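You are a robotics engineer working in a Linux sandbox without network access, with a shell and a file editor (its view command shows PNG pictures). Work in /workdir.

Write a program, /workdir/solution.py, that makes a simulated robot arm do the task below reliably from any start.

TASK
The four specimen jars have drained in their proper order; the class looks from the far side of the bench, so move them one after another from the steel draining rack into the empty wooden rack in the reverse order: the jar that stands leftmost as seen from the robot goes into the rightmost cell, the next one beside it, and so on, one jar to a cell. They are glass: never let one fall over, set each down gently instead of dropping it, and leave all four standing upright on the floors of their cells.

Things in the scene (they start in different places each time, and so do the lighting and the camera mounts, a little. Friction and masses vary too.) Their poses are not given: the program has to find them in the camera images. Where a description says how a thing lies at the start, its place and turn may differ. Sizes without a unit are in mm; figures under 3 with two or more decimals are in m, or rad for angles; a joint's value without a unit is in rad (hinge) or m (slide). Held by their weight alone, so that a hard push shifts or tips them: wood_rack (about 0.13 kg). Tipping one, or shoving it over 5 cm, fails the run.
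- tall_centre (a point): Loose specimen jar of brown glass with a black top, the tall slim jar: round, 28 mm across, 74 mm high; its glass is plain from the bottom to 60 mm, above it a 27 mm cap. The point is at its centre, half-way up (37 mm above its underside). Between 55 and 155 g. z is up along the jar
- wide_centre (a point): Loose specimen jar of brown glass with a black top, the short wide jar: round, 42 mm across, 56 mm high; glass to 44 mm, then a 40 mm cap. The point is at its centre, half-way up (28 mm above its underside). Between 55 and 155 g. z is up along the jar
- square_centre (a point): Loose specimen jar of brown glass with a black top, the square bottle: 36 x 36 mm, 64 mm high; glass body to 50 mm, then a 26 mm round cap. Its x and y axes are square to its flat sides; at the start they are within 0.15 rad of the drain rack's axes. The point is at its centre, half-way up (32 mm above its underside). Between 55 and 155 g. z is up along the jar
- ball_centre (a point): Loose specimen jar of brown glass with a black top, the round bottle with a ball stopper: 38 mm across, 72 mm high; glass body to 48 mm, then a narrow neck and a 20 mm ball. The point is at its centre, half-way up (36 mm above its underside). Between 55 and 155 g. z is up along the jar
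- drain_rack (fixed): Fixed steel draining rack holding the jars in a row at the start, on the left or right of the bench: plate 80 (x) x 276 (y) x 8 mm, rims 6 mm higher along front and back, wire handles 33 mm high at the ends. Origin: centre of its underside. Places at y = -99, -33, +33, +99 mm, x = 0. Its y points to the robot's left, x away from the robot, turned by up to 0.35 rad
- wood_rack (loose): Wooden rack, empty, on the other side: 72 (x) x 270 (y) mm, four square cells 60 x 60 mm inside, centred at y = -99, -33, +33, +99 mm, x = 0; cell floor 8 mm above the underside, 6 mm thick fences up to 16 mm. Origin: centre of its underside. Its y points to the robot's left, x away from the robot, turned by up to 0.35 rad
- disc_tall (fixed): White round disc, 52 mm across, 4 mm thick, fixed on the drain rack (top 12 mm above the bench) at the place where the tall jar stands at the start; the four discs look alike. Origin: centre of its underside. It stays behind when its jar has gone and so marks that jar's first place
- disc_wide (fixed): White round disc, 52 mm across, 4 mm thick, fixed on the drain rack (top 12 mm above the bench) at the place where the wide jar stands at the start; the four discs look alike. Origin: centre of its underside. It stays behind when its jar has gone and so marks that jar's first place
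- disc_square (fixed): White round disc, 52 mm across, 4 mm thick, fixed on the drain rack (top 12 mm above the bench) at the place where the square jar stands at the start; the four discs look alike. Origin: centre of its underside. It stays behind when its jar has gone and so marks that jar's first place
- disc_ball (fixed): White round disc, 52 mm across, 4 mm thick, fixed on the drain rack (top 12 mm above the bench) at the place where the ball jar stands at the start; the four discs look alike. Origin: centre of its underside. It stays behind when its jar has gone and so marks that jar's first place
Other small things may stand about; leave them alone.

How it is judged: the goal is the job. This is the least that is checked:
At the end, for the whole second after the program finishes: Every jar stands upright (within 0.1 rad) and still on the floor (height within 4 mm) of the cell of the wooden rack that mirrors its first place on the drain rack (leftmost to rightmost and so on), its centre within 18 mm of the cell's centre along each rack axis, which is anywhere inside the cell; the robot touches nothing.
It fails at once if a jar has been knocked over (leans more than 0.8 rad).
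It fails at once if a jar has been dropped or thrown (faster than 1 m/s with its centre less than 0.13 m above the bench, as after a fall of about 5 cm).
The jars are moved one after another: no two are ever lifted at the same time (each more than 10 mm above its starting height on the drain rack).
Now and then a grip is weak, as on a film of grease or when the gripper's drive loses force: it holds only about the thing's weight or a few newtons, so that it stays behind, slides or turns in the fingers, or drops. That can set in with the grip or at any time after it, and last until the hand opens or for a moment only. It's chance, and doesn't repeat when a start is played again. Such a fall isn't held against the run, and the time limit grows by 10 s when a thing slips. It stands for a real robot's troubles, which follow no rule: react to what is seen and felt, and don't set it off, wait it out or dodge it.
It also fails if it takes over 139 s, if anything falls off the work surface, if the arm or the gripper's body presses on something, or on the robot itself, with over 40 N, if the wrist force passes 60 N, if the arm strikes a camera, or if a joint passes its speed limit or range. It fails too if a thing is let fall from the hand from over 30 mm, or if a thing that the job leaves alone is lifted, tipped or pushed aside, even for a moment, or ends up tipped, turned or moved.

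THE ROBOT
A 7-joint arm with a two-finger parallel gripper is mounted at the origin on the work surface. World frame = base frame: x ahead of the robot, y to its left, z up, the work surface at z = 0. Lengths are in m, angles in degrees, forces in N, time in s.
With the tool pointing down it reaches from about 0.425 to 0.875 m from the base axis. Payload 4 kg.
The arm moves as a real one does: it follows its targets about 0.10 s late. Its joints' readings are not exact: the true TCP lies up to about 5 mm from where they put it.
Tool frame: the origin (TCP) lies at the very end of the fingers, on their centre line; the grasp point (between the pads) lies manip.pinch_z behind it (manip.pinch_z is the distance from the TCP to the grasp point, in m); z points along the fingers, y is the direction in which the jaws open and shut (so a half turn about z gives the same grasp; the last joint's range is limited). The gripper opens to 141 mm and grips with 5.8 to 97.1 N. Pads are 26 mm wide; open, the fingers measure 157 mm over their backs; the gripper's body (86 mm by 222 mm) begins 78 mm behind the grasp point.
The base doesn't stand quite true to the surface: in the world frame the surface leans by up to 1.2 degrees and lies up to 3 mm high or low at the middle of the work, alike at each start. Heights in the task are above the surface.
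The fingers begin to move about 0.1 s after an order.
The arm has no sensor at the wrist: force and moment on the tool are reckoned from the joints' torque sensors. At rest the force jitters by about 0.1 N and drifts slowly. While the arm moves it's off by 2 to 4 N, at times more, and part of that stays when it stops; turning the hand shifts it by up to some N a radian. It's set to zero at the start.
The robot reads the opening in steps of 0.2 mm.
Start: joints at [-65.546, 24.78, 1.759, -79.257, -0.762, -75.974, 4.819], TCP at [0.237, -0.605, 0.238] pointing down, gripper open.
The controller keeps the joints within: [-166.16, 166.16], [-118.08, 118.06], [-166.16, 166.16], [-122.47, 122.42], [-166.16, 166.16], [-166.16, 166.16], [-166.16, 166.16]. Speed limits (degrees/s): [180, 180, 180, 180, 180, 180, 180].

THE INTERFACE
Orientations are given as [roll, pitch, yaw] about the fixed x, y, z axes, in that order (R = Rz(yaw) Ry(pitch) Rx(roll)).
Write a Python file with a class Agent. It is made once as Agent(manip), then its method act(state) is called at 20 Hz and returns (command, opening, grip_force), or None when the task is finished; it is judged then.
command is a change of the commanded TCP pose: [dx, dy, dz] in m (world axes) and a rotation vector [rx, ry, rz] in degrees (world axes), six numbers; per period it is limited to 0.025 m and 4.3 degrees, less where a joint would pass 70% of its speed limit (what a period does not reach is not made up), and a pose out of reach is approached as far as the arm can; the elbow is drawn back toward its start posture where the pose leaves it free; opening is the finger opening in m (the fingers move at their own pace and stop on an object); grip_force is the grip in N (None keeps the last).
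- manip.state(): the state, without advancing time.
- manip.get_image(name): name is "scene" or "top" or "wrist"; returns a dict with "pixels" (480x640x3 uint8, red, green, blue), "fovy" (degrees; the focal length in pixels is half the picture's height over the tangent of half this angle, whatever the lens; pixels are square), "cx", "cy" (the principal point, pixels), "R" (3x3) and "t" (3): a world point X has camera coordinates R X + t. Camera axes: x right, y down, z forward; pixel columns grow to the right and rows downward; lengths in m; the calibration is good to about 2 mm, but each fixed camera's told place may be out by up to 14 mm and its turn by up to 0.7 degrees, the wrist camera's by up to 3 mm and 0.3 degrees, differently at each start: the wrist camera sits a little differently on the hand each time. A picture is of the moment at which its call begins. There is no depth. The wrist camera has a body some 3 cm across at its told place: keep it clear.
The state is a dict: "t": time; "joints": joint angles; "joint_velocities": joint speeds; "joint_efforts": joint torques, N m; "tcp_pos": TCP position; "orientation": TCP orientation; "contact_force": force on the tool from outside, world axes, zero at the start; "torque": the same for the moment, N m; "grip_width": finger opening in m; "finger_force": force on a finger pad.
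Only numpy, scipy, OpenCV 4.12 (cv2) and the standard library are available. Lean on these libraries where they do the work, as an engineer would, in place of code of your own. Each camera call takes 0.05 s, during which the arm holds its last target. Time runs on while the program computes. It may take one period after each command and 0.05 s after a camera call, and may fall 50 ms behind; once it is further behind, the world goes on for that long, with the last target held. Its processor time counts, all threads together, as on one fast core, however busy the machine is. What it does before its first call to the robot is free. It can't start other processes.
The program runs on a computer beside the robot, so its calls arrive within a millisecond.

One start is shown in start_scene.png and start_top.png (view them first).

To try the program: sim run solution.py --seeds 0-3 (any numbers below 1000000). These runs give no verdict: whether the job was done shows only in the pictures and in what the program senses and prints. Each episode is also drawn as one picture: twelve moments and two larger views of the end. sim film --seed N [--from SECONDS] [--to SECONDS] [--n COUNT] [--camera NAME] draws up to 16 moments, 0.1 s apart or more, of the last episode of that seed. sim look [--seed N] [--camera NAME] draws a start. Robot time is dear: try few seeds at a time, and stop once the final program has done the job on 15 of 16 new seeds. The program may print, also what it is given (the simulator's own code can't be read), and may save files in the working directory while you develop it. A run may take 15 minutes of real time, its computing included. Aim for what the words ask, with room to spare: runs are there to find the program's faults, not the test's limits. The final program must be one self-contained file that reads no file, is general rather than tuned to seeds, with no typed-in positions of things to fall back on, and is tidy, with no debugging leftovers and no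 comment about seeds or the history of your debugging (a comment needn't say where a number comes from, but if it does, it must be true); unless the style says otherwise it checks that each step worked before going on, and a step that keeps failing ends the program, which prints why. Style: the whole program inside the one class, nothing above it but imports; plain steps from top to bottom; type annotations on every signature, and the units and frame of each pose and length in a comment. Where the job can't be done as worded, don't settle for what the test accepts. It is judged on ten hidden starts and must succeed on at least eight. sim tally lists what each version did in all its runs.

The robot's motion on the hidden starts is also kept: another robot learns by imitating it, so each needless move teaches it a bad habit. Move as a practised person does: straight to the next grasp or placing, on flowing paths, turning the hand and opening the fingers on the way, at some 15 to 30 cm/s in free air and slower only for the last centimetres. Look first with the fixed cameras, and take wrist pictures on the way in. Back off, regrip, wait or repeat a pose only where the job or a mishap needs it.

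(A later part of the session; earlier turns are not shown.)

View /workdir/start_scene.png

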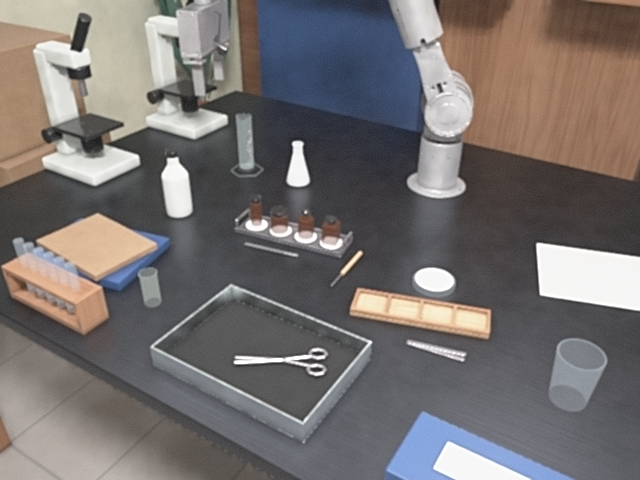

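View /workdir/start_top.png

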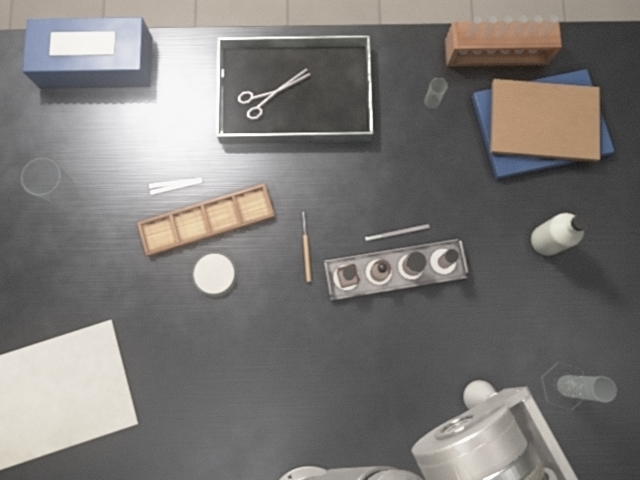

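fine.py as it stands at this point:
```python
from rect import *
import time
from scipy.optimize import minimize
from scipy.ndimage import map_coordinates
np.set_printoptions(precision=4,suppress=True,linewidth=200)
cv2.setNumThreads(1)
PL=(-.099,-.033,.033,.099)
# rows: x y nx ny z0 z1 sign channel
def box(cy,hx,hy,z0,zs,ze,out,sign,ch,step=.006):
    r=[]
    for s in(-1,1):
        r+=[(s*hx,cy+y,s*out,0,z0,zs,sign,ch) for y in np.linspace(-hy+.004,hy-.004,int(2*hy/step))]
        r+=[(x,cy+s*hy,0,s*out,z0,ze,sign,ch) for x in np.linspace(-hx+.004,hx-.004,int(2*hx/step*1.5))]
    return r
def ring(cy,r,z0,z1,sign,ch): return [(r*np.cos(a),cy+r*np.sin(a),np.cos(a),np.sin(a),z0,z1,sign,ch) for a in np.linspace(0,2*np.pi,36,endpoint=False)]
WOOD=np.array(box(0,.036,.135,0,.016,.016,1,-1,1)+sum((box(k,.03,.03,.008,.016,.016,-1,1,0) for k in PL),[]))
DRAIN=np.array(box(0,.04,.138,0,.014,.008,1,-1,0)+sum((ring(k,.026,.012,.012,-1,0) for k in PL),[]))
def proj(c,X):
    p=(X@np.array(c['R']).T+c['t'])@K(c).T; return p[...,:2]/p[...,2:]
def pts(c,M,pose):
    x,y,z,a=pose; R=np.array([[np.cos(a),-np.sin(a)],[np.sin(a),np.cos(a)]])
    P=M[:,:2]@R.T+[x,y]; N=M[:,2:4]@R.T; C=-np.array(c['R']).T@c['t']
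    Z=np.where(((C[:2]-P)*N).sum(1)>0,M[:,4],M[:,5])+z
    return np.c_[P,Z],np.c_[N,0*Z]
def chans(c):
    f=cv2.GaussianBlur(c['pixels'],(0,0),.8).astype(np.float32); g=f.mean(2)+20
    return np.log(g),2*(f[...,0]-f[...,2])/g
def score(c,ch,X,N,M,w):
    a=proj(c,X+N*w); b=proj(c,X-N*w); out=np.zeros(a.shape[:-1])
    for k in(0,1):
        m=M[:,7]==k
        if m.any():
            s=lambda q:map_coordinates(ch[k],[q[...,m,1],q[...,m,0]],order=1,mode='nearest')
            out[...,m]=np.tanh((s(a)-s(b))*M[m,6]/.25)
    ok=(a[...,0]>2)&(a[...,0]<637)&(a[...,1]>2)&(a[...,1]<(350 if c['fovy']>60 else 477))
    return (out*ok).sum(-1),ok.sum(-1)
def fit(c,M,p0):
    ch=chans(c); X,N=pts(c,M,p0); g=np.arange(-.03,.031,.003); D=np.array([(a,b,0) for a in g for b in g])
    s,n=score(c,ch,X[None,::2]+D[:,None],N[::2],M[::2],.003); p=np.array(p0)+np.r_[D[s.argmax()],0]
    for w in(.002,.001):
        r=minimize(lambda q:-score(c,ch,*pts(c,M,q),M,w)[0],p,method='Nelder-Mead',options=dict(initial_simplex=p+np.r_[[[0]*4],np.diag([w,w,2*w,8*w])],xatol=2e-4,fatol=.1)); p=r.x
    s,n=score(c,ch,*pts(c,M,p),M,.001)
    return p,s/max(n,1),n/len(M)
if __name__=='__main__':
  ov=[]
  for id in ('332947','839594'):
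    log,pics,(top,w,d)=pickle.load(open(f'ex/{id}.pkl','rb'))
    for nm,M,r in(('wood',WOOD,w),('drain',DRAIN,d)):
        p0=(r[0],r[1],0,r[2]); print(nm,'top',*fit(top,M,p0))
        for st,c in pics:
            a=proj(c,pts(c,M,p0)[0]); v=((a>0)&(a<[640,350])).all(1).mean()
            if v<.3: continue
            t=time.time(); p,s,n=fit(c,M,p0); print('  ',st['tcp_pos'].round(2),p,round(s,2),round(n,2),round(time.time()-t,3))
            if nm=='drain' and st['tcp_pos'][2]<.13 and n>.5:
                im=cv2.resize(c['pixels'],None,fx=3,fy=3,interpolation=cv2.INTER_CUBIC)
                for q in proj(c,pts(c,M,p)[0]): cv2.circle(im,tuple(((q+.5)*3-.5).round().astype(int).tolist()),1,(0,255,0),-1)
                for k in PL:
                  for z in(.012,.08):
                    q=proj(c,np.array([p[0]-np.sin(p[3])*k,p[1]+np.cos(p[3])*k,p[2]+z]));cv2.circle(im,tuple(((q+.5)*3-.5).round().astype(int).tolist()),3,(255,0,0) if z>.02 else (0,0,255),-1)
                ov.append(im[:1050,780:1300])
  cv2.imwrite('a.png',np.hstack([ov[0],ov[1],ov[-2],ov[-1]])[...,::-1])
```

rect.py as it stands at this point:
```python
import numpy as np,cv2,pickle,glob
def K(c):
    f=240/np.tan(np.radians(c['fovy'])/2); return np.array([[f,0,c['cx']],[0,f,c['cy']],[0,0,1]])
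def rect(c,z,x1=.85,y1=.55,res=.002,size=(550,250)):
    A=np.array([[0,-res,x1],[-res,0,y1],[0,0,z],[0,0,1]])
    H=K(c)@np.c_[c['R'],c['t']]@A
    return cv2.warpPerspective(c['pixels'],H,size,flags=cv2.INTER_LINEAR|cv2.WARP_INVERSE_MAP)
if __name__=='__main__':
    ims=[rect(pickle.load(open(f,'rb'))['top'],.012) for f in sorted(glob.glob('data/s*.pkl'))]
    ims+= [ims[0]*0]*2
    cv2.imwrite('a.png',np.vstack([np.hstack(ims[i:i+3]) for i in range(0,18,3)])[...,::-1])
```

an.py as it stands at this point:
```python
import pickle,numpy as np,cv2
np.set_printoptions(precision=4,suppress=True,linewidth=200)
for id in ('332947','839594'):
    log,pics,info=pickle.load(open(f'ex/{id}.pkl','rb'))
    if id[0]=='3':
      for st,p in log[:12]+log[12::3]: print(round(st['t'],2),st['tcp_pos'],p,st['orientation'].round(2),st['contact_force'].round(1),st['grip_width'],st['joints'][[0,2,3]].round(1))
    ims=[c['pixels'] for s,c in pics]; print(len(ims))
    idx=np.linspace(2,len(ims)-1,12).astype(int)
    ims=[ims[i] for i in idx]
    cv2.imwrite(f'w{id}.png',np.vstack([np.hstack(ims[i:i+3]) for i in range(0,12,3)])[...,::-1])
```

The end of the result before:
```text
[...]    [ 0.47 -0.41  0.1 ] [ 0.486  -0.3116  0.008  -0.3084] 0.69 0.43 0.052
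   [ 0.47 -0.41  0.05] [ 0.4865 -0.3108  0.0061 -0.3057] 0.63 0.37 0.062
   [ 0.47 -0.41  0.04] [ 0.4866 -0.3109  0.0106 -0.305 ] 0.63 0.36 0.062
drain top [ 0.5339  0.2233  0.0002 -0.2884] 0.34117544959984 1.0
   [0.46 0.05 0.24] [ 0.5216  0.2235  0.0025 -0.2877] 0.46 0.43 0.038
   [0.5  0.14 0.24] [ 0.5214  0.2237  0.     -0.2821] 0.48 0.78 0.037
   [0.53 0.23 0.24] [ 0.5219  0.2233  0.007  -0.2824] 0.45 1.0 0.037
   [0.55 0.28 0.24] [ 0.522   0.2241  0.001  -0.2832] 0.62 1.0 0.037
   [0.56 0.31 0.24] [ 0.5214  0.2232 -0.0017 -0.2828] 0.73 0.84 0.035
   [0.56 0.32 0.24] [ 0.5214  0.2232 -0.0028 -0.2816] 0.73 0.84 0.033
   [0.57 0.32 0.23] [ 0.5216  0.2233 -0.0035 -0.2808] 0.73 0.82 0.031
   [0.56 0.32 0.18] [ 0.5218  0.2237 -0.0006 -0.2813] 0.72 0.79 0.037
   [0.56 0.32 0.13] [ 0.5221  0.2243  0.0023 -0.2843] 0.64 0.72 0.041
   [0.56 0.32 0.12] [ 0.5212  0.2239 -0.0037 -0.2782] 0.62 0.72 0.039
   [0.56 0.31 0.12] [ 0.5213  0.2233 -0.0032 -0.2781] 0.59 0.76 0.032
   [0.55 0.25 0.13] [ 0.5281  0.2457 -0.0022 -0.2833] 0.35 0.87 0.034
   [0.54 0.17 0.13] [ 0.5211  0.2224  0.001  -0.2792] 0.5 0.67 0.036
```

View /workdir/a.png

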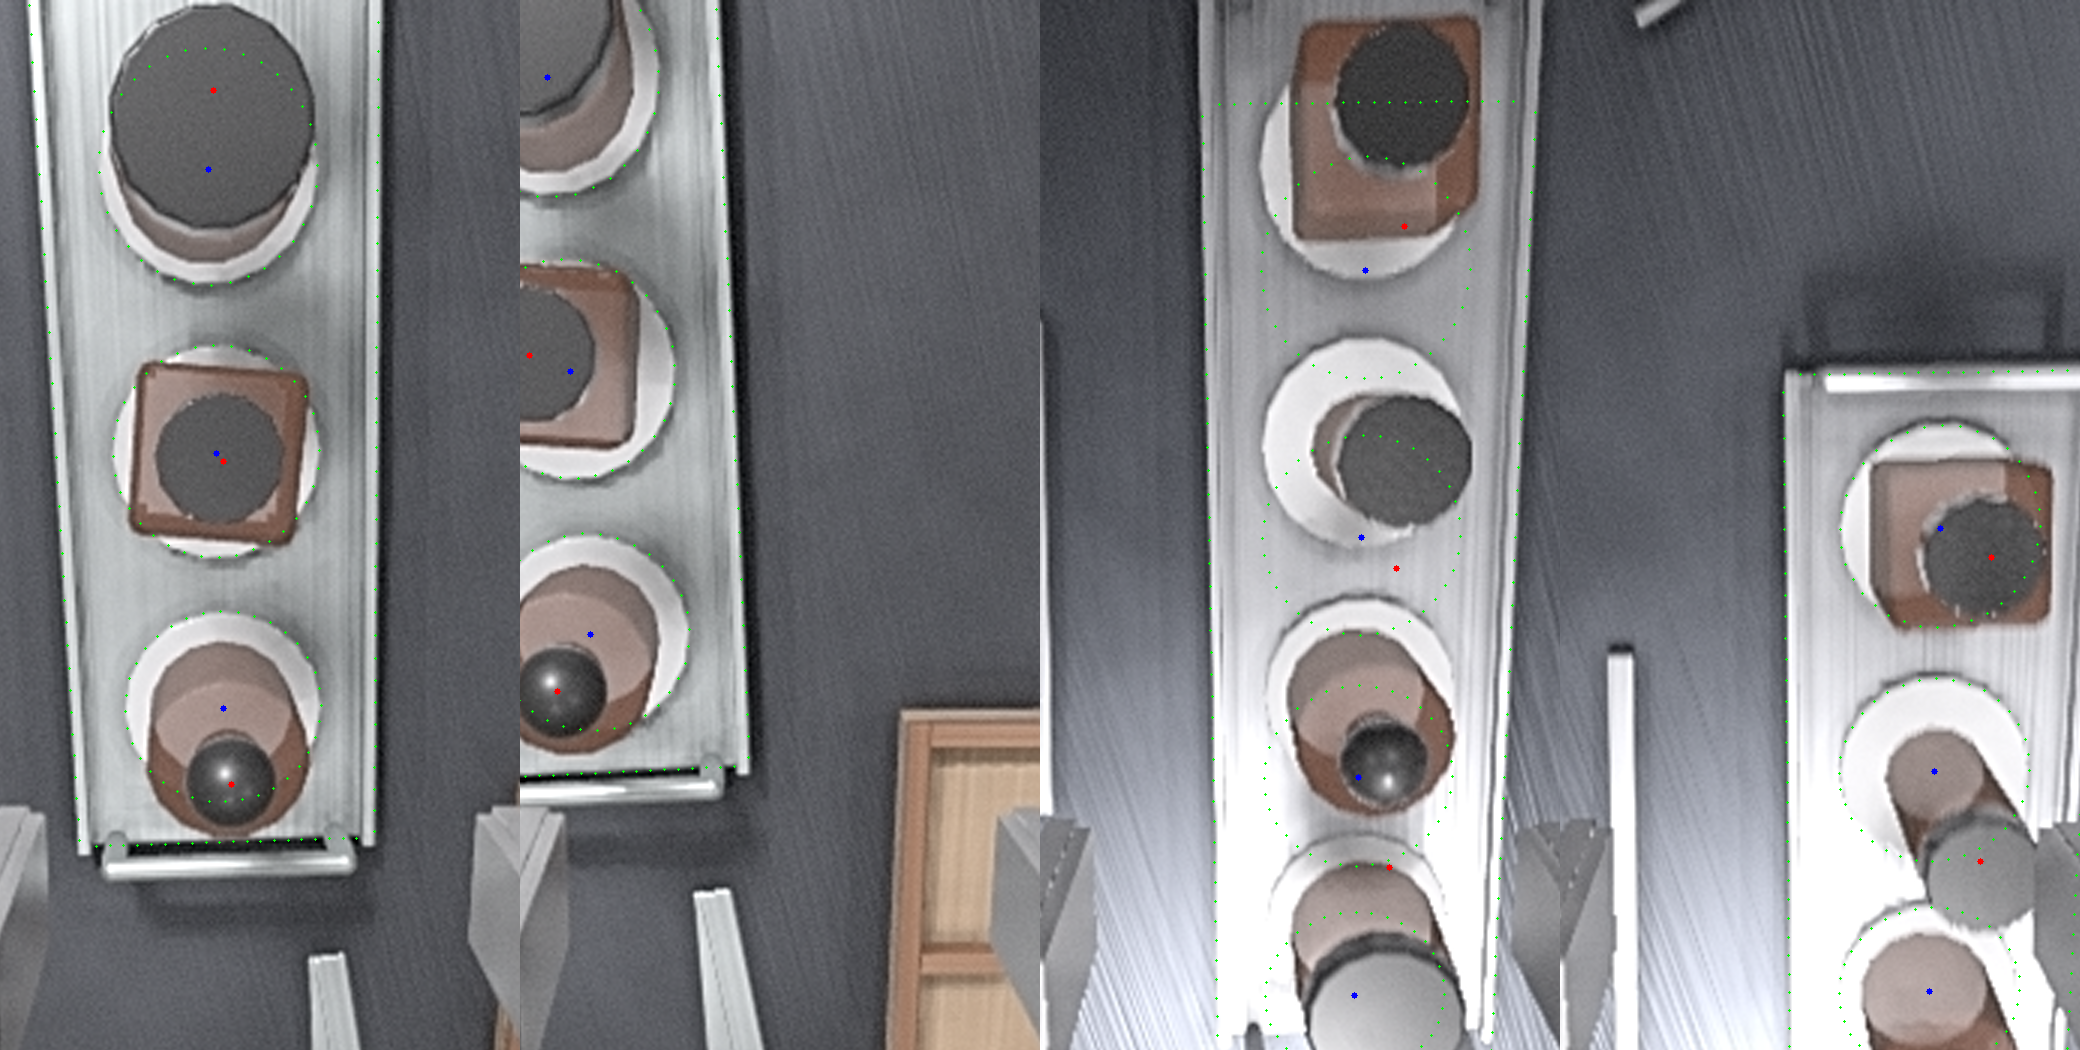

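```bash
cd /workdir; cat > vis.py <<'E'
import cv2
import numpy as np
from scipy.optimize import minimize
from scipy.ndimage import map_coordinates
class V:
    PLACES = (0.099, 0.033, -0.033, -0.099)
    def __init__(self):
        cv2.setNumThreads(1)
        self.models = {
            "wood": np.vstack([self.box(0, 0.036, 0.135, 0, 0.016, 1, 1)]+[self.box(y, 0.03, 0.03, 0.008, 0.016, -1, 0) for y in self.PLACES]),
            "drain": np.vstack([self.box(0, 0.04, 0.138, 0, 0.012, 1, 0)]+[self.ring(y, 0.026, 0.012) for y in self.PLACES])}
    @staticmethod
    def box(y0,hx,hy,foot,top,out,ch):
        rows=[]
        for s in (-1,1):
            rows+=[(s*hx,y0+y,s,0) for y in np.linspace(.005-hy,hy-.005,int(hy/.005))]
            rows+=[(x,y0+s*hy,0,s) for x in np.linspace(.005-hx,hx-.005,int(hx/.003))]
        rows=np.array(rows); n=len(rows)
        return np.c_[rows,np.tile([foot,top,out,ch],(n,1))]
    @staticmethod
    def ring(y0,r,z):
        a=np.linspace(0,2*np.pi,32,endpoint=False)
        return np.c_[r*np.cos(a),y0+r*np.sin(a),np.cos(a),np.sin(a),np.tile([z,z,1,0],(32,1))]
    def prep(self,c):
        f=240/np.tan(np.radians(c['fovy'])/2); R,t=np.array(c['R']),np.array(c['t'])
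        P=np.array([[f,0,c['cx']],[0,f,c['cy']],[0,0,1]])@np.c_[R,t]
        r,g,b=cv2.split(cv2.GaussianBlur(c['pixels'],(0,0),.7).astype(np.float32)); l=(r+g+b)/3+20
        im=cv2.merge([np.log(l)/.2,(r-b)/l/.15])
        if c['fovy']>60: im[350:]=np.nan
        return dict(P=P,eye=-R.T@t,im=im)
    def edges(self,v,M,pose):
        c,s=np.cos(pose[3]),np.sin(pose[3]); R=np.array([[c,s],[-s,c]])
        P=M[:,:2]@R+pose[:2]; N=M[:,2:4]@R
        Z=np.where(((v['eye'][:2]-P)*N).sum(1)*M[:,6]>0,M[:,4],M[:,5])+pose[2]
        return np.c_[P,Z],N
    def search(self,v,M,guess,reach,yaws,res):
        n=np.round(np.array(reach)/res).astype(int); pad=int(.16/res); z=guess[2]+.012
        o=guess[:2]-(n+pad)*res
        A=np.array([[0,res,o[0]],[res,0,o[1]],[0,0,z],[0,0,1]]); size=2*(n+pad)+1
        im=cv2.warpPerspective(v['im'],v['P']@A,(int(size[1]),int(size[0])),flags=cv2.INTER_LINEAR|cv2.WARP_INVERSE_MAP,borderValue=(np.nan,)*2)
        gx=np.nan_to_num(cv2.Sobel(im,-1,0,1,scale=.25)); gy=np.nan_to_num(cv2.Sobel(im,-1,1,0,scale=.25))
        mag=np.sqrt(gx*gx+gy*gy+.3); gx/=mag; gy/=mag
        resp=[[np.maximum(-gx[...,k]*np.float32(np.cos(a))-gy[...,k]*np.float32(np.sin(a)),0)**2 for a in np.arange(12)*np.pi/6] for k in (0,1)]
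        best=(-1,None)
        for yaw in yaws:
            X,N=self.edges(v,M,np.r_[guess[:3],yaw]); e=v['eye']
            X=e[:2]+(X[:,:2]-e[:2])*((z-e[2])/(X[:,2:]-e[2]))
            ij=np.round((X-guess[:2])/res).astype(int)+pad; d=np.round(np.arctan2(N[:,1],N[:,0])*6/np.pi).astype(int)%12
            S=np.zeros(2*n+1,np.float32)
            for (i,j),k,b in zip(ij,M[:,7].astype(int),d): S+=resp[k][b][i:i+2*n[0]+1,j:j+2*n[1]+1]
            _,m,_,(j,i)=cv2.minMaxLoc(S)
            if m>best[0]: best=(m,np.r_[guess[:2]+([i,j]-n)*res,guess[2],yaw])
        return best[1],best[0]/len(M)
    def contrast(self,v,M,pose,w):
        X,N=self.edges(v,M,pose); N=np.c_[N,np.zeros(len(N))]*w
        p=np.stack([X-N,X+N])@v['P'][:,:3].T+v['P'][:,3]; p=p[...,:2]/p[...,2:]
        ch=np.broadcast_to(M[:,7],p.shape[:2])
        a=map_coordinates(v['im'],[p[...,1],p[...,0],ch],order=1,cval=np.nan)
        return np.tanh(np.maximum(a[0]-a[1],0)*.7)
    def refine(self,v,M,p,w=.001):
        z0=p[2]
        r=minimize(lambda q:-np.nansum(self.contrast(v,M,q,w))+((q[2]-z0)/.004)**2,p,method='Nelder-Mead',options=dict(initial_simplex=p+np.r_[[[0]*4],np.diag([.001,.001,.003,.01])],xatol=3e-4,fatol=.1))
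        c=self.contrast(v,M,r.x,w)
        return r.x,np.nanmean(c),np.isfinite(c).mean()
E
cat > t.py <<'E'
from vis import *
import pickle,glob,time
np.set_printoptions(precision=4,suppress=True,linewidth=200)
V=V()
def coarse(top):
    v=V.prep(top); o={}
    for k,M in V.models.items():
        p,s=V.search(v,M[::2],np.array([.55,0,0,0]),(.22,.42),np.arange(-.4,.41,.05),.003); o[k]=(p,s)
    return o
for f in sorted(glob.glob('data/s*.pkl')):
    t=time.time(); print(f,coarse(pickle.load(open(f,'rb'))['top']),round(time.time()-t,3))
for id in ('332947','839594'):
    log,pics,(top,w,d)=pickle.load(open(f'ex/{id}.pkl','rb')); o=coarse(top)
    for k,M in V.models.items():
        p0=o[k][0]; print(k,p0)
        for st,c in pics:
            t=time.time();v=V.prep(c)
            if np.isfinite(V.contrast(v,M,p0,.001)).mean()<.3: continue
            p1,s1=V.search(v,M,p0,(.03,.03),p0[3]+np.array([-.025,0,.025]),.0015); t1=time.time()
            p,s,n=V.refine(v,M,p1); print('  ',st['tcp_pos'].round(2),p1,p,round(s,2),round(n,2),round(t1-t,3),round(time.time()-t1,3))
E
python3 t.py
```

```text
data/s021752.pkl {'wood': (array([0.571, 0.249, 0.   , 0.3  ]), 0.7344451605104932), 'drain': (array([ 0.574, -0.156,  0.   ,  0.2  ]), 0.576259943155142)} 0.072
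data/s060388.pkl {'wood': (array([ 0.454, -0.243,  0.   ,  0.15 ]), 0.6195335762173522), 'drain': (array([ 0.433,  0.261,  0.   , -0.35 ]), 0.5538373727064866)} 0.062
data/s090376.pkl {'wood': (array([ 0.598, -0.243,  0.   , -0.1  ]), 0.5583975922827628), 'drain': (array([ 0.499,  0.195,  0.   , -0.1  ]), 0.5837684044471154)} 0.065
data/s210453.pkl {'wood': (array([ 0.514, -0.225,  0.   ,  0.25 ]), 0.5960768905340457), 'drain': (array([ 0.613,  0.231,  0.   , -0.25 ]), 0.6057411340566782)} 0.062
data/s332947.pkl {'wood': (array([ 0.397,  0.171,  0.   , -0.3  ]), 0.7069925794414446), 'drain': (array([ 0.397,  0.168,  0.   , -0.25 ]), 0.48290274693415713)} 0.075
data/s350687.pkl {'wood': (array([ 0.553, -0.198,  0.   , -0.1  ]), 0.6965786055022595), 'drain': (array([ 0.568,  0.216,  0.   , -0.3  ]), 0.4288023801950308)} 0.063
data/s354159.pkl {'wood': (array([ 0.52,  0.24,  0.  , -0.05]), 0.7324123756558287), 'drain': (array([ 0.514,  0.246,  0.   , -0.05 ]), 0.535065247462346)} 0.068
data/s482676.pkl {'wood': (array([ 0.568, -0.246,  0.   , -0.25 ]), 0.7152558869006587), 'drain': (array([ 0.562, -0.249,  0.   , -0.25 ]), 0.6109482691838191)} 0.063
data/s504397.pkl {'wood': (array([ 0.646,  0.258,  0.   , -0.35 ]), 0.6663456337124694), 'drain': (array([ 0.64 ,  0.267,  0.   , -0.35 ]), 0.5001095625070425)} 0.063
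data/s537145.pkl {'wood': (array([ 0.475,  0.264,  0.   , -0.3  ]), 0.7235393150179994), 'drain': (array([ 0.529, -0.183,  0.   , -0.15 ]), 0.6244219266451322)} 0.065
data/s570252.pkl {'wood': (array([ 0.58 , -0.198,  0.   , -0.25 ]), 0.5880533480176738), 'drain': (array([ 0.499,  0.204,  0.   , -0.3  ]), 0.6081297214214618)} 0.064
data/s646278.pkl {'wood': (array([0.553, 0.141, 0.   , 0.25 ]), 0.6903286354214537), 'drain': (array([ 0.433, -0.168,  0.   , -0.2  ]), 0.5931895329402044)} 0.074
data/s648798.pkl {'wood': (array([0.526, 0.309, 0.   , 0.15 ]), 0.6881937513164446), 'drain': (array([0.529, 0.306, 0.   , 0.15 ]), 0.5221755688007061)} 0.067
data/s839594.pkl {'wood': (array([ 0.496, -0.312,  0.   , -0.3  ]), 0.6459593679390702), 'drain': (array([ 0.505, -0.312,  0.   , -0.35 ]), 0.5201985285832331)} 0.064
data/s884778.pkl {'wood': (array([ 0.568,  0.087,  0.   , -0.25 ]), 0.7531305200913373), 'drain': (array([ 0.559, -0.324,  0.   ,  0.05 ]), 0.5854671184833233)} 0.067
data/s941721.pkl {'wood': (array([ 0.532, -0.297,  0.   , -0.1  ]), 0.6718447816138174), 'drain': (array([0.442, 0.138, 0.   , 0.2  ]), 0.5864401597243089)} 0.068
wood [ 0.397  0.171  0.    -0.3  ]
   [ 0.46 -0.04  0.24] [ 0.3985  0.1605  0.     -0.275 ] [ 0.397   0.1609  0.0004 -0.2549] 0.3 0.41 0.009 0.015
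   [ 0.47 -0.02  0.24] [ 0.3985  0.1605  0.     -0.275 ] [ 0.398   0.1626  0.0007 -0.2583] 0.25 0.5 0.011 0.01
   [ 0.47 -0.02  0.23] [ 0.3985  0.1605  0.     -0.275 ] [ 0.3971  0.162  -0.0004 -0.2543] 0.26 0.5 0.01 0.009
   [ 0.47 -0.02  0.18] [ 0.4     0.1605  0.     -0.275 ] [ 0.3995  0.1602  0.0027 -0.2715] 0.29 0.4 0.01 0.011
   [0.44 0.01 0.12] [ 0.3985  0.162   0.     -0.275 ] [ 0.3974  0.1617  0.0013 -0.2546] 0.36 0.38 0.011 0.012
   [0.37 0.07 0.13] [ 0.3985  0.159   0.     -0.275 ] [ 0.3977  0.16   -0.0005 -0.2605] 0.39 0.51 0.012 0.008
   [0.37 0.07 0.1 ] [ 0.4     0.1635  0.     -0.275 ] [ 0.3983  0.1633  0.0027 -0.2582] 0.49 0.43 0.011 0.01
   [0.37 0.07 0.05] [ 0.4015  0.162   0.     -0.3   ] [ 0.3981  0.1617  0.0004 -0.2609] 0.49 0.37 0.011 0.013
   [0.37 0.07 0.05] [ 0.4     0.1635  0.     -0.275 ] [ 0.3989  0.1639  0.0005 -0.2634] 0.52 0.37 0.012 0.011
drain [ 0.397  0.168  0.    -0.25 ]
   [ 0.46 -0.04  0.24] [ 0.394   0.1605  0.     -0.25  ] [ 0.3953  0.1598 -0.0009 -0.2649] 0.34 0.44 0.009 0.009
   [ 0.47 -0.02  0.24] [ 0.3955  0.1605  0.     -0.275 ] [ 0.3957  0.1596  0.0007 -0.269 ] 0.33 0.51 0.011 0.009
   [ 0.47 -0.02  0.23] [ 0.397   0.1605  0.     -0.275 ] [ 0.3965  0.1599  0.0015 -0.2696] 0.32 0.5 0.012 0.008
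   [ 0.47 -0.02  0.18] [ 0.394   0.1605  0.     -0.25  ] [ 0.3952  0.1603 -0.0002 -0.2662] 0.37 0.42 0.012 0.009
   [0.44 0.01 0.12] [ 0.397   0.1605  0.     -0.275 ] [ 0.3953  0.1612 -0.0006 -0.2612] 0.38 0.38 0.01 0.01
   [0.37 0.07 0.13] [ 0.4015  0.1605  0.     -0.25  ] [ 0.4021  0.1598  0.0003 -0.2629] 0.43 0.5 0.011 0.008
   [0.37 0.07 0.1 ] [ 0.4015  0.1605  0.     -0.25  ] [ 0.4016  0.1605 -0.0012 -0.2572] 0.44 0.46 0.012 0.008
   [0.37 0.07 0.05] [ 0.403   0.1605  0.     -0.275 ] [ 0.4008  0.1611 -0.0018 -0.2558] 0.46 0.38 0.011 0.01
   [0.37 0.07 0.05] [ 0.403   0.1605  0.     -0.275 ] [ 0.4003  0.1613 -0.0011 -0.2518] 0.47 0.36 0.011 0.011
wood [ 0.496 -0.312  0.    -0.3  ]
   [ 0.24 -0.6   0.24] [ 0.4855 -0.3075  0.     -0.3   ] [ 0.4851 -0.3085  0.0006 -0.3002] 0.53 0.42 0.01 0.009
   [ 0.25 -0.56  0.24] [ 0.4855 -0.309   0.     -0.3   ] [ 0.4859 -0.3087 -0.0003 -0.3031] 0.53 0.54 0.009 0.009
   [ 0.28 -0.49  0.24] [ 0.487 -0.309  0.    -0.3  ] [ 0.4859 -0.3101  0.0011 -0.3004] 0.53 0.68 0.01 0.012
   [ 0.31 -0.4   0.24] [ 0.487  -0.3105  0.     -0.3   ] [ 0.4867 -0.311   0.0015 -0.3001] 0.53 0.92 0.009 0.011
   [ 0.35 -0.3   0.24] [ 0.4885 -0.3105  0.     -0.3   ] [ 0.488  -0.3114  0.0019 -0.2995] 0.53 1.0 0.01 0.006
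   [ 0.39 -0.19  0.24] [ 0.49  -0.312  0.    -0.3  ] [ 0.4873 -0.3128  0.009  -0.3004] 0.53 0.79 0.008 0.008
   [ 0.43 -0.07  0.24] [ 0.49   -0.3135  0.     -0.3   ] [ 0.4894 -0.3124  0.0058 -0.3015] 0.49 0.38 0.009 0.01
   [ 0.51 -0.07  0.13] [ 0.493 -0.306  0.    -0.3  ] [ 0.4927 -0.3059  0.0024 -0.3026] 0.38 0.35 0.009 0.009
   [ 0.5  -0.19  0.13] [ 0.49  -0.312  0.    -0.3  ] [ 0.4885 -0.3127  0.005  -0.3061] 0.53 0.66 0.009 0.009
   [ 0.48 -0.3   0.13] [ 0.4885 -0.3105  0.     -0.3   ] [ 0.4872 -0.3113  0.0026 -0.3064] 0.52 0.85 0.009 0.009
   [ 0.47 -0.37  0.13] [ 0.487 -0.309  0.    -0.3  ] [ 0.4866 -0.3091  0.0011 -0.305 ] 0.48 0.62 0.009 0.01
   [ 0.47 -0.4   0.13] [ 0.4855 -0.309   0.     -0.3   ] [ 0.4858 -0.3105  0.0033 -0.3089] 0.58 0.5 0.01 0.007
   [ 0.47 -0.41  0.1 ] [ 0.487 -0.309  0.    -0.325] [ 0.4859 -0.311   0.0056 -0.3088] 0.6 0.43 0.01 0.008
   [ 0.47 -0.41  0.05] [ 0.487  -0.3075  0.     -0.3   ] [ 0.4862 -0.3102  0.0049 -0.3042] 0.57 0.37 0.01 0.012
   [ 0.47 -0.41  0.04] [ 0.4855 -0.3075  0.     -0.3   ] [ 0.486  -0.3103  0.0054 -0.2999] 0.57 0.37 0.01 0.01
drain [ 0.505 -0.312  0.    -0.35 ]
   [ 0.24 -0.6   0.24] [ 0.493 -0.3    0.    -0.325] [ 0.493  -0.2992 -0.0017 -0.3131] 0.27 0.41 0.01 0.009
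   [ 0.25 -0.56  0.24] [ 0.4945 -0.3015  0.     -0.325 ] [ 0.4957 -0.3001 -0.0029 -0.3231] 0.32 0.53 0.009 0.009
   [ 0.28 -0.49  0.24] [ 0.4945 -0.303   0.     -0.325 ] [ 0.4942 -0.3029  0.002  -0.3273] 0.32 0.66 0.009 0.008
   [ 0.31 -0.4   0.24] [ 0.4945 -0.3045  0.     -0.325 ] [ 0.4935 -0.3042  0.0015 -0.3199] 0.32 0.9 0.009 0.008
   [ 0.35 -0.3   0.24] [ 0.493 -0.306  0.    -0.325] [ 0.4927 -0.3064  0.0021 -0.3084] 0.35 1.0 0.009 0.01
   [ 0.39 -0.19  0.24] [ 0.4945 -0.3075  0.     -0.325 ] [ 0.4927 -0.3083  0.005  -0.303 ] 0.37 0.79 0.009 0.009
   [ 0.43 -0.07  0.24] [ 0.4795 -0.303   0.     -0.325 ] [ 0.4804 -0.304   0.0001 -0.3148] 0.38 0.41 0.009 0.009
   [ 0.51 -0.07  0.13] [ 0.493 -0.309  0.    -0.325] [ 0.4939 -0.3099  0.0022 -0.3072] 0.45 0.3 0.009 0.013
   [ 0.5  -0.19  0.13] [ 0.487  -0.3045  0.     -0.325 ] [ 0.4862 -0.3063  0.0055 -0.3032] 0.33 0.72 0.01 0.011
   [ 0.48 -0.3   0.13] [ 0.5005 -0.312   0.     -0.325 ] [ 0.5003 -0.3115 -0.0008 -0.3013] 0.31 0.86 0.009 0.009
   [ 0.47 -0.37  0.13] [ 0.493  -0.3045  0.     -0.325 ] [ 0.4928 -0.3045  0.0049 -0.3201] 0.35 0.59 0.011 0.01
   [ 0.47 -0.4   0.13] [ 0.493  -0.3015  0.     -0.325 ] [ 0.4927 -0.3012  0.0005 -0.3238] 0.35 0.5 0.01 0.006
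   [ 0.47 -0.41  0.1 ] [ 0.487 -0.3    0.    -0.325] [ 0.4857 -0.2981  0.0015 -0.3021] 0.39 0.41 0.009 0.014
   [ 0.47 -0.41  0.05] [ 0.4885 -0.297   0.     -0.325 ] [ 0.4885 -0.2965 -0.0014 -0.3079] 0.41 0.32 0.01 0.009
   [ 0.47 -0.41  0.04] [ 0.4915 -0.2985  0.     -0.35  ] [ 0.4886 -0.2965 -0.0019 -0.3122] 0.41 0.32 0.01 0.014
```

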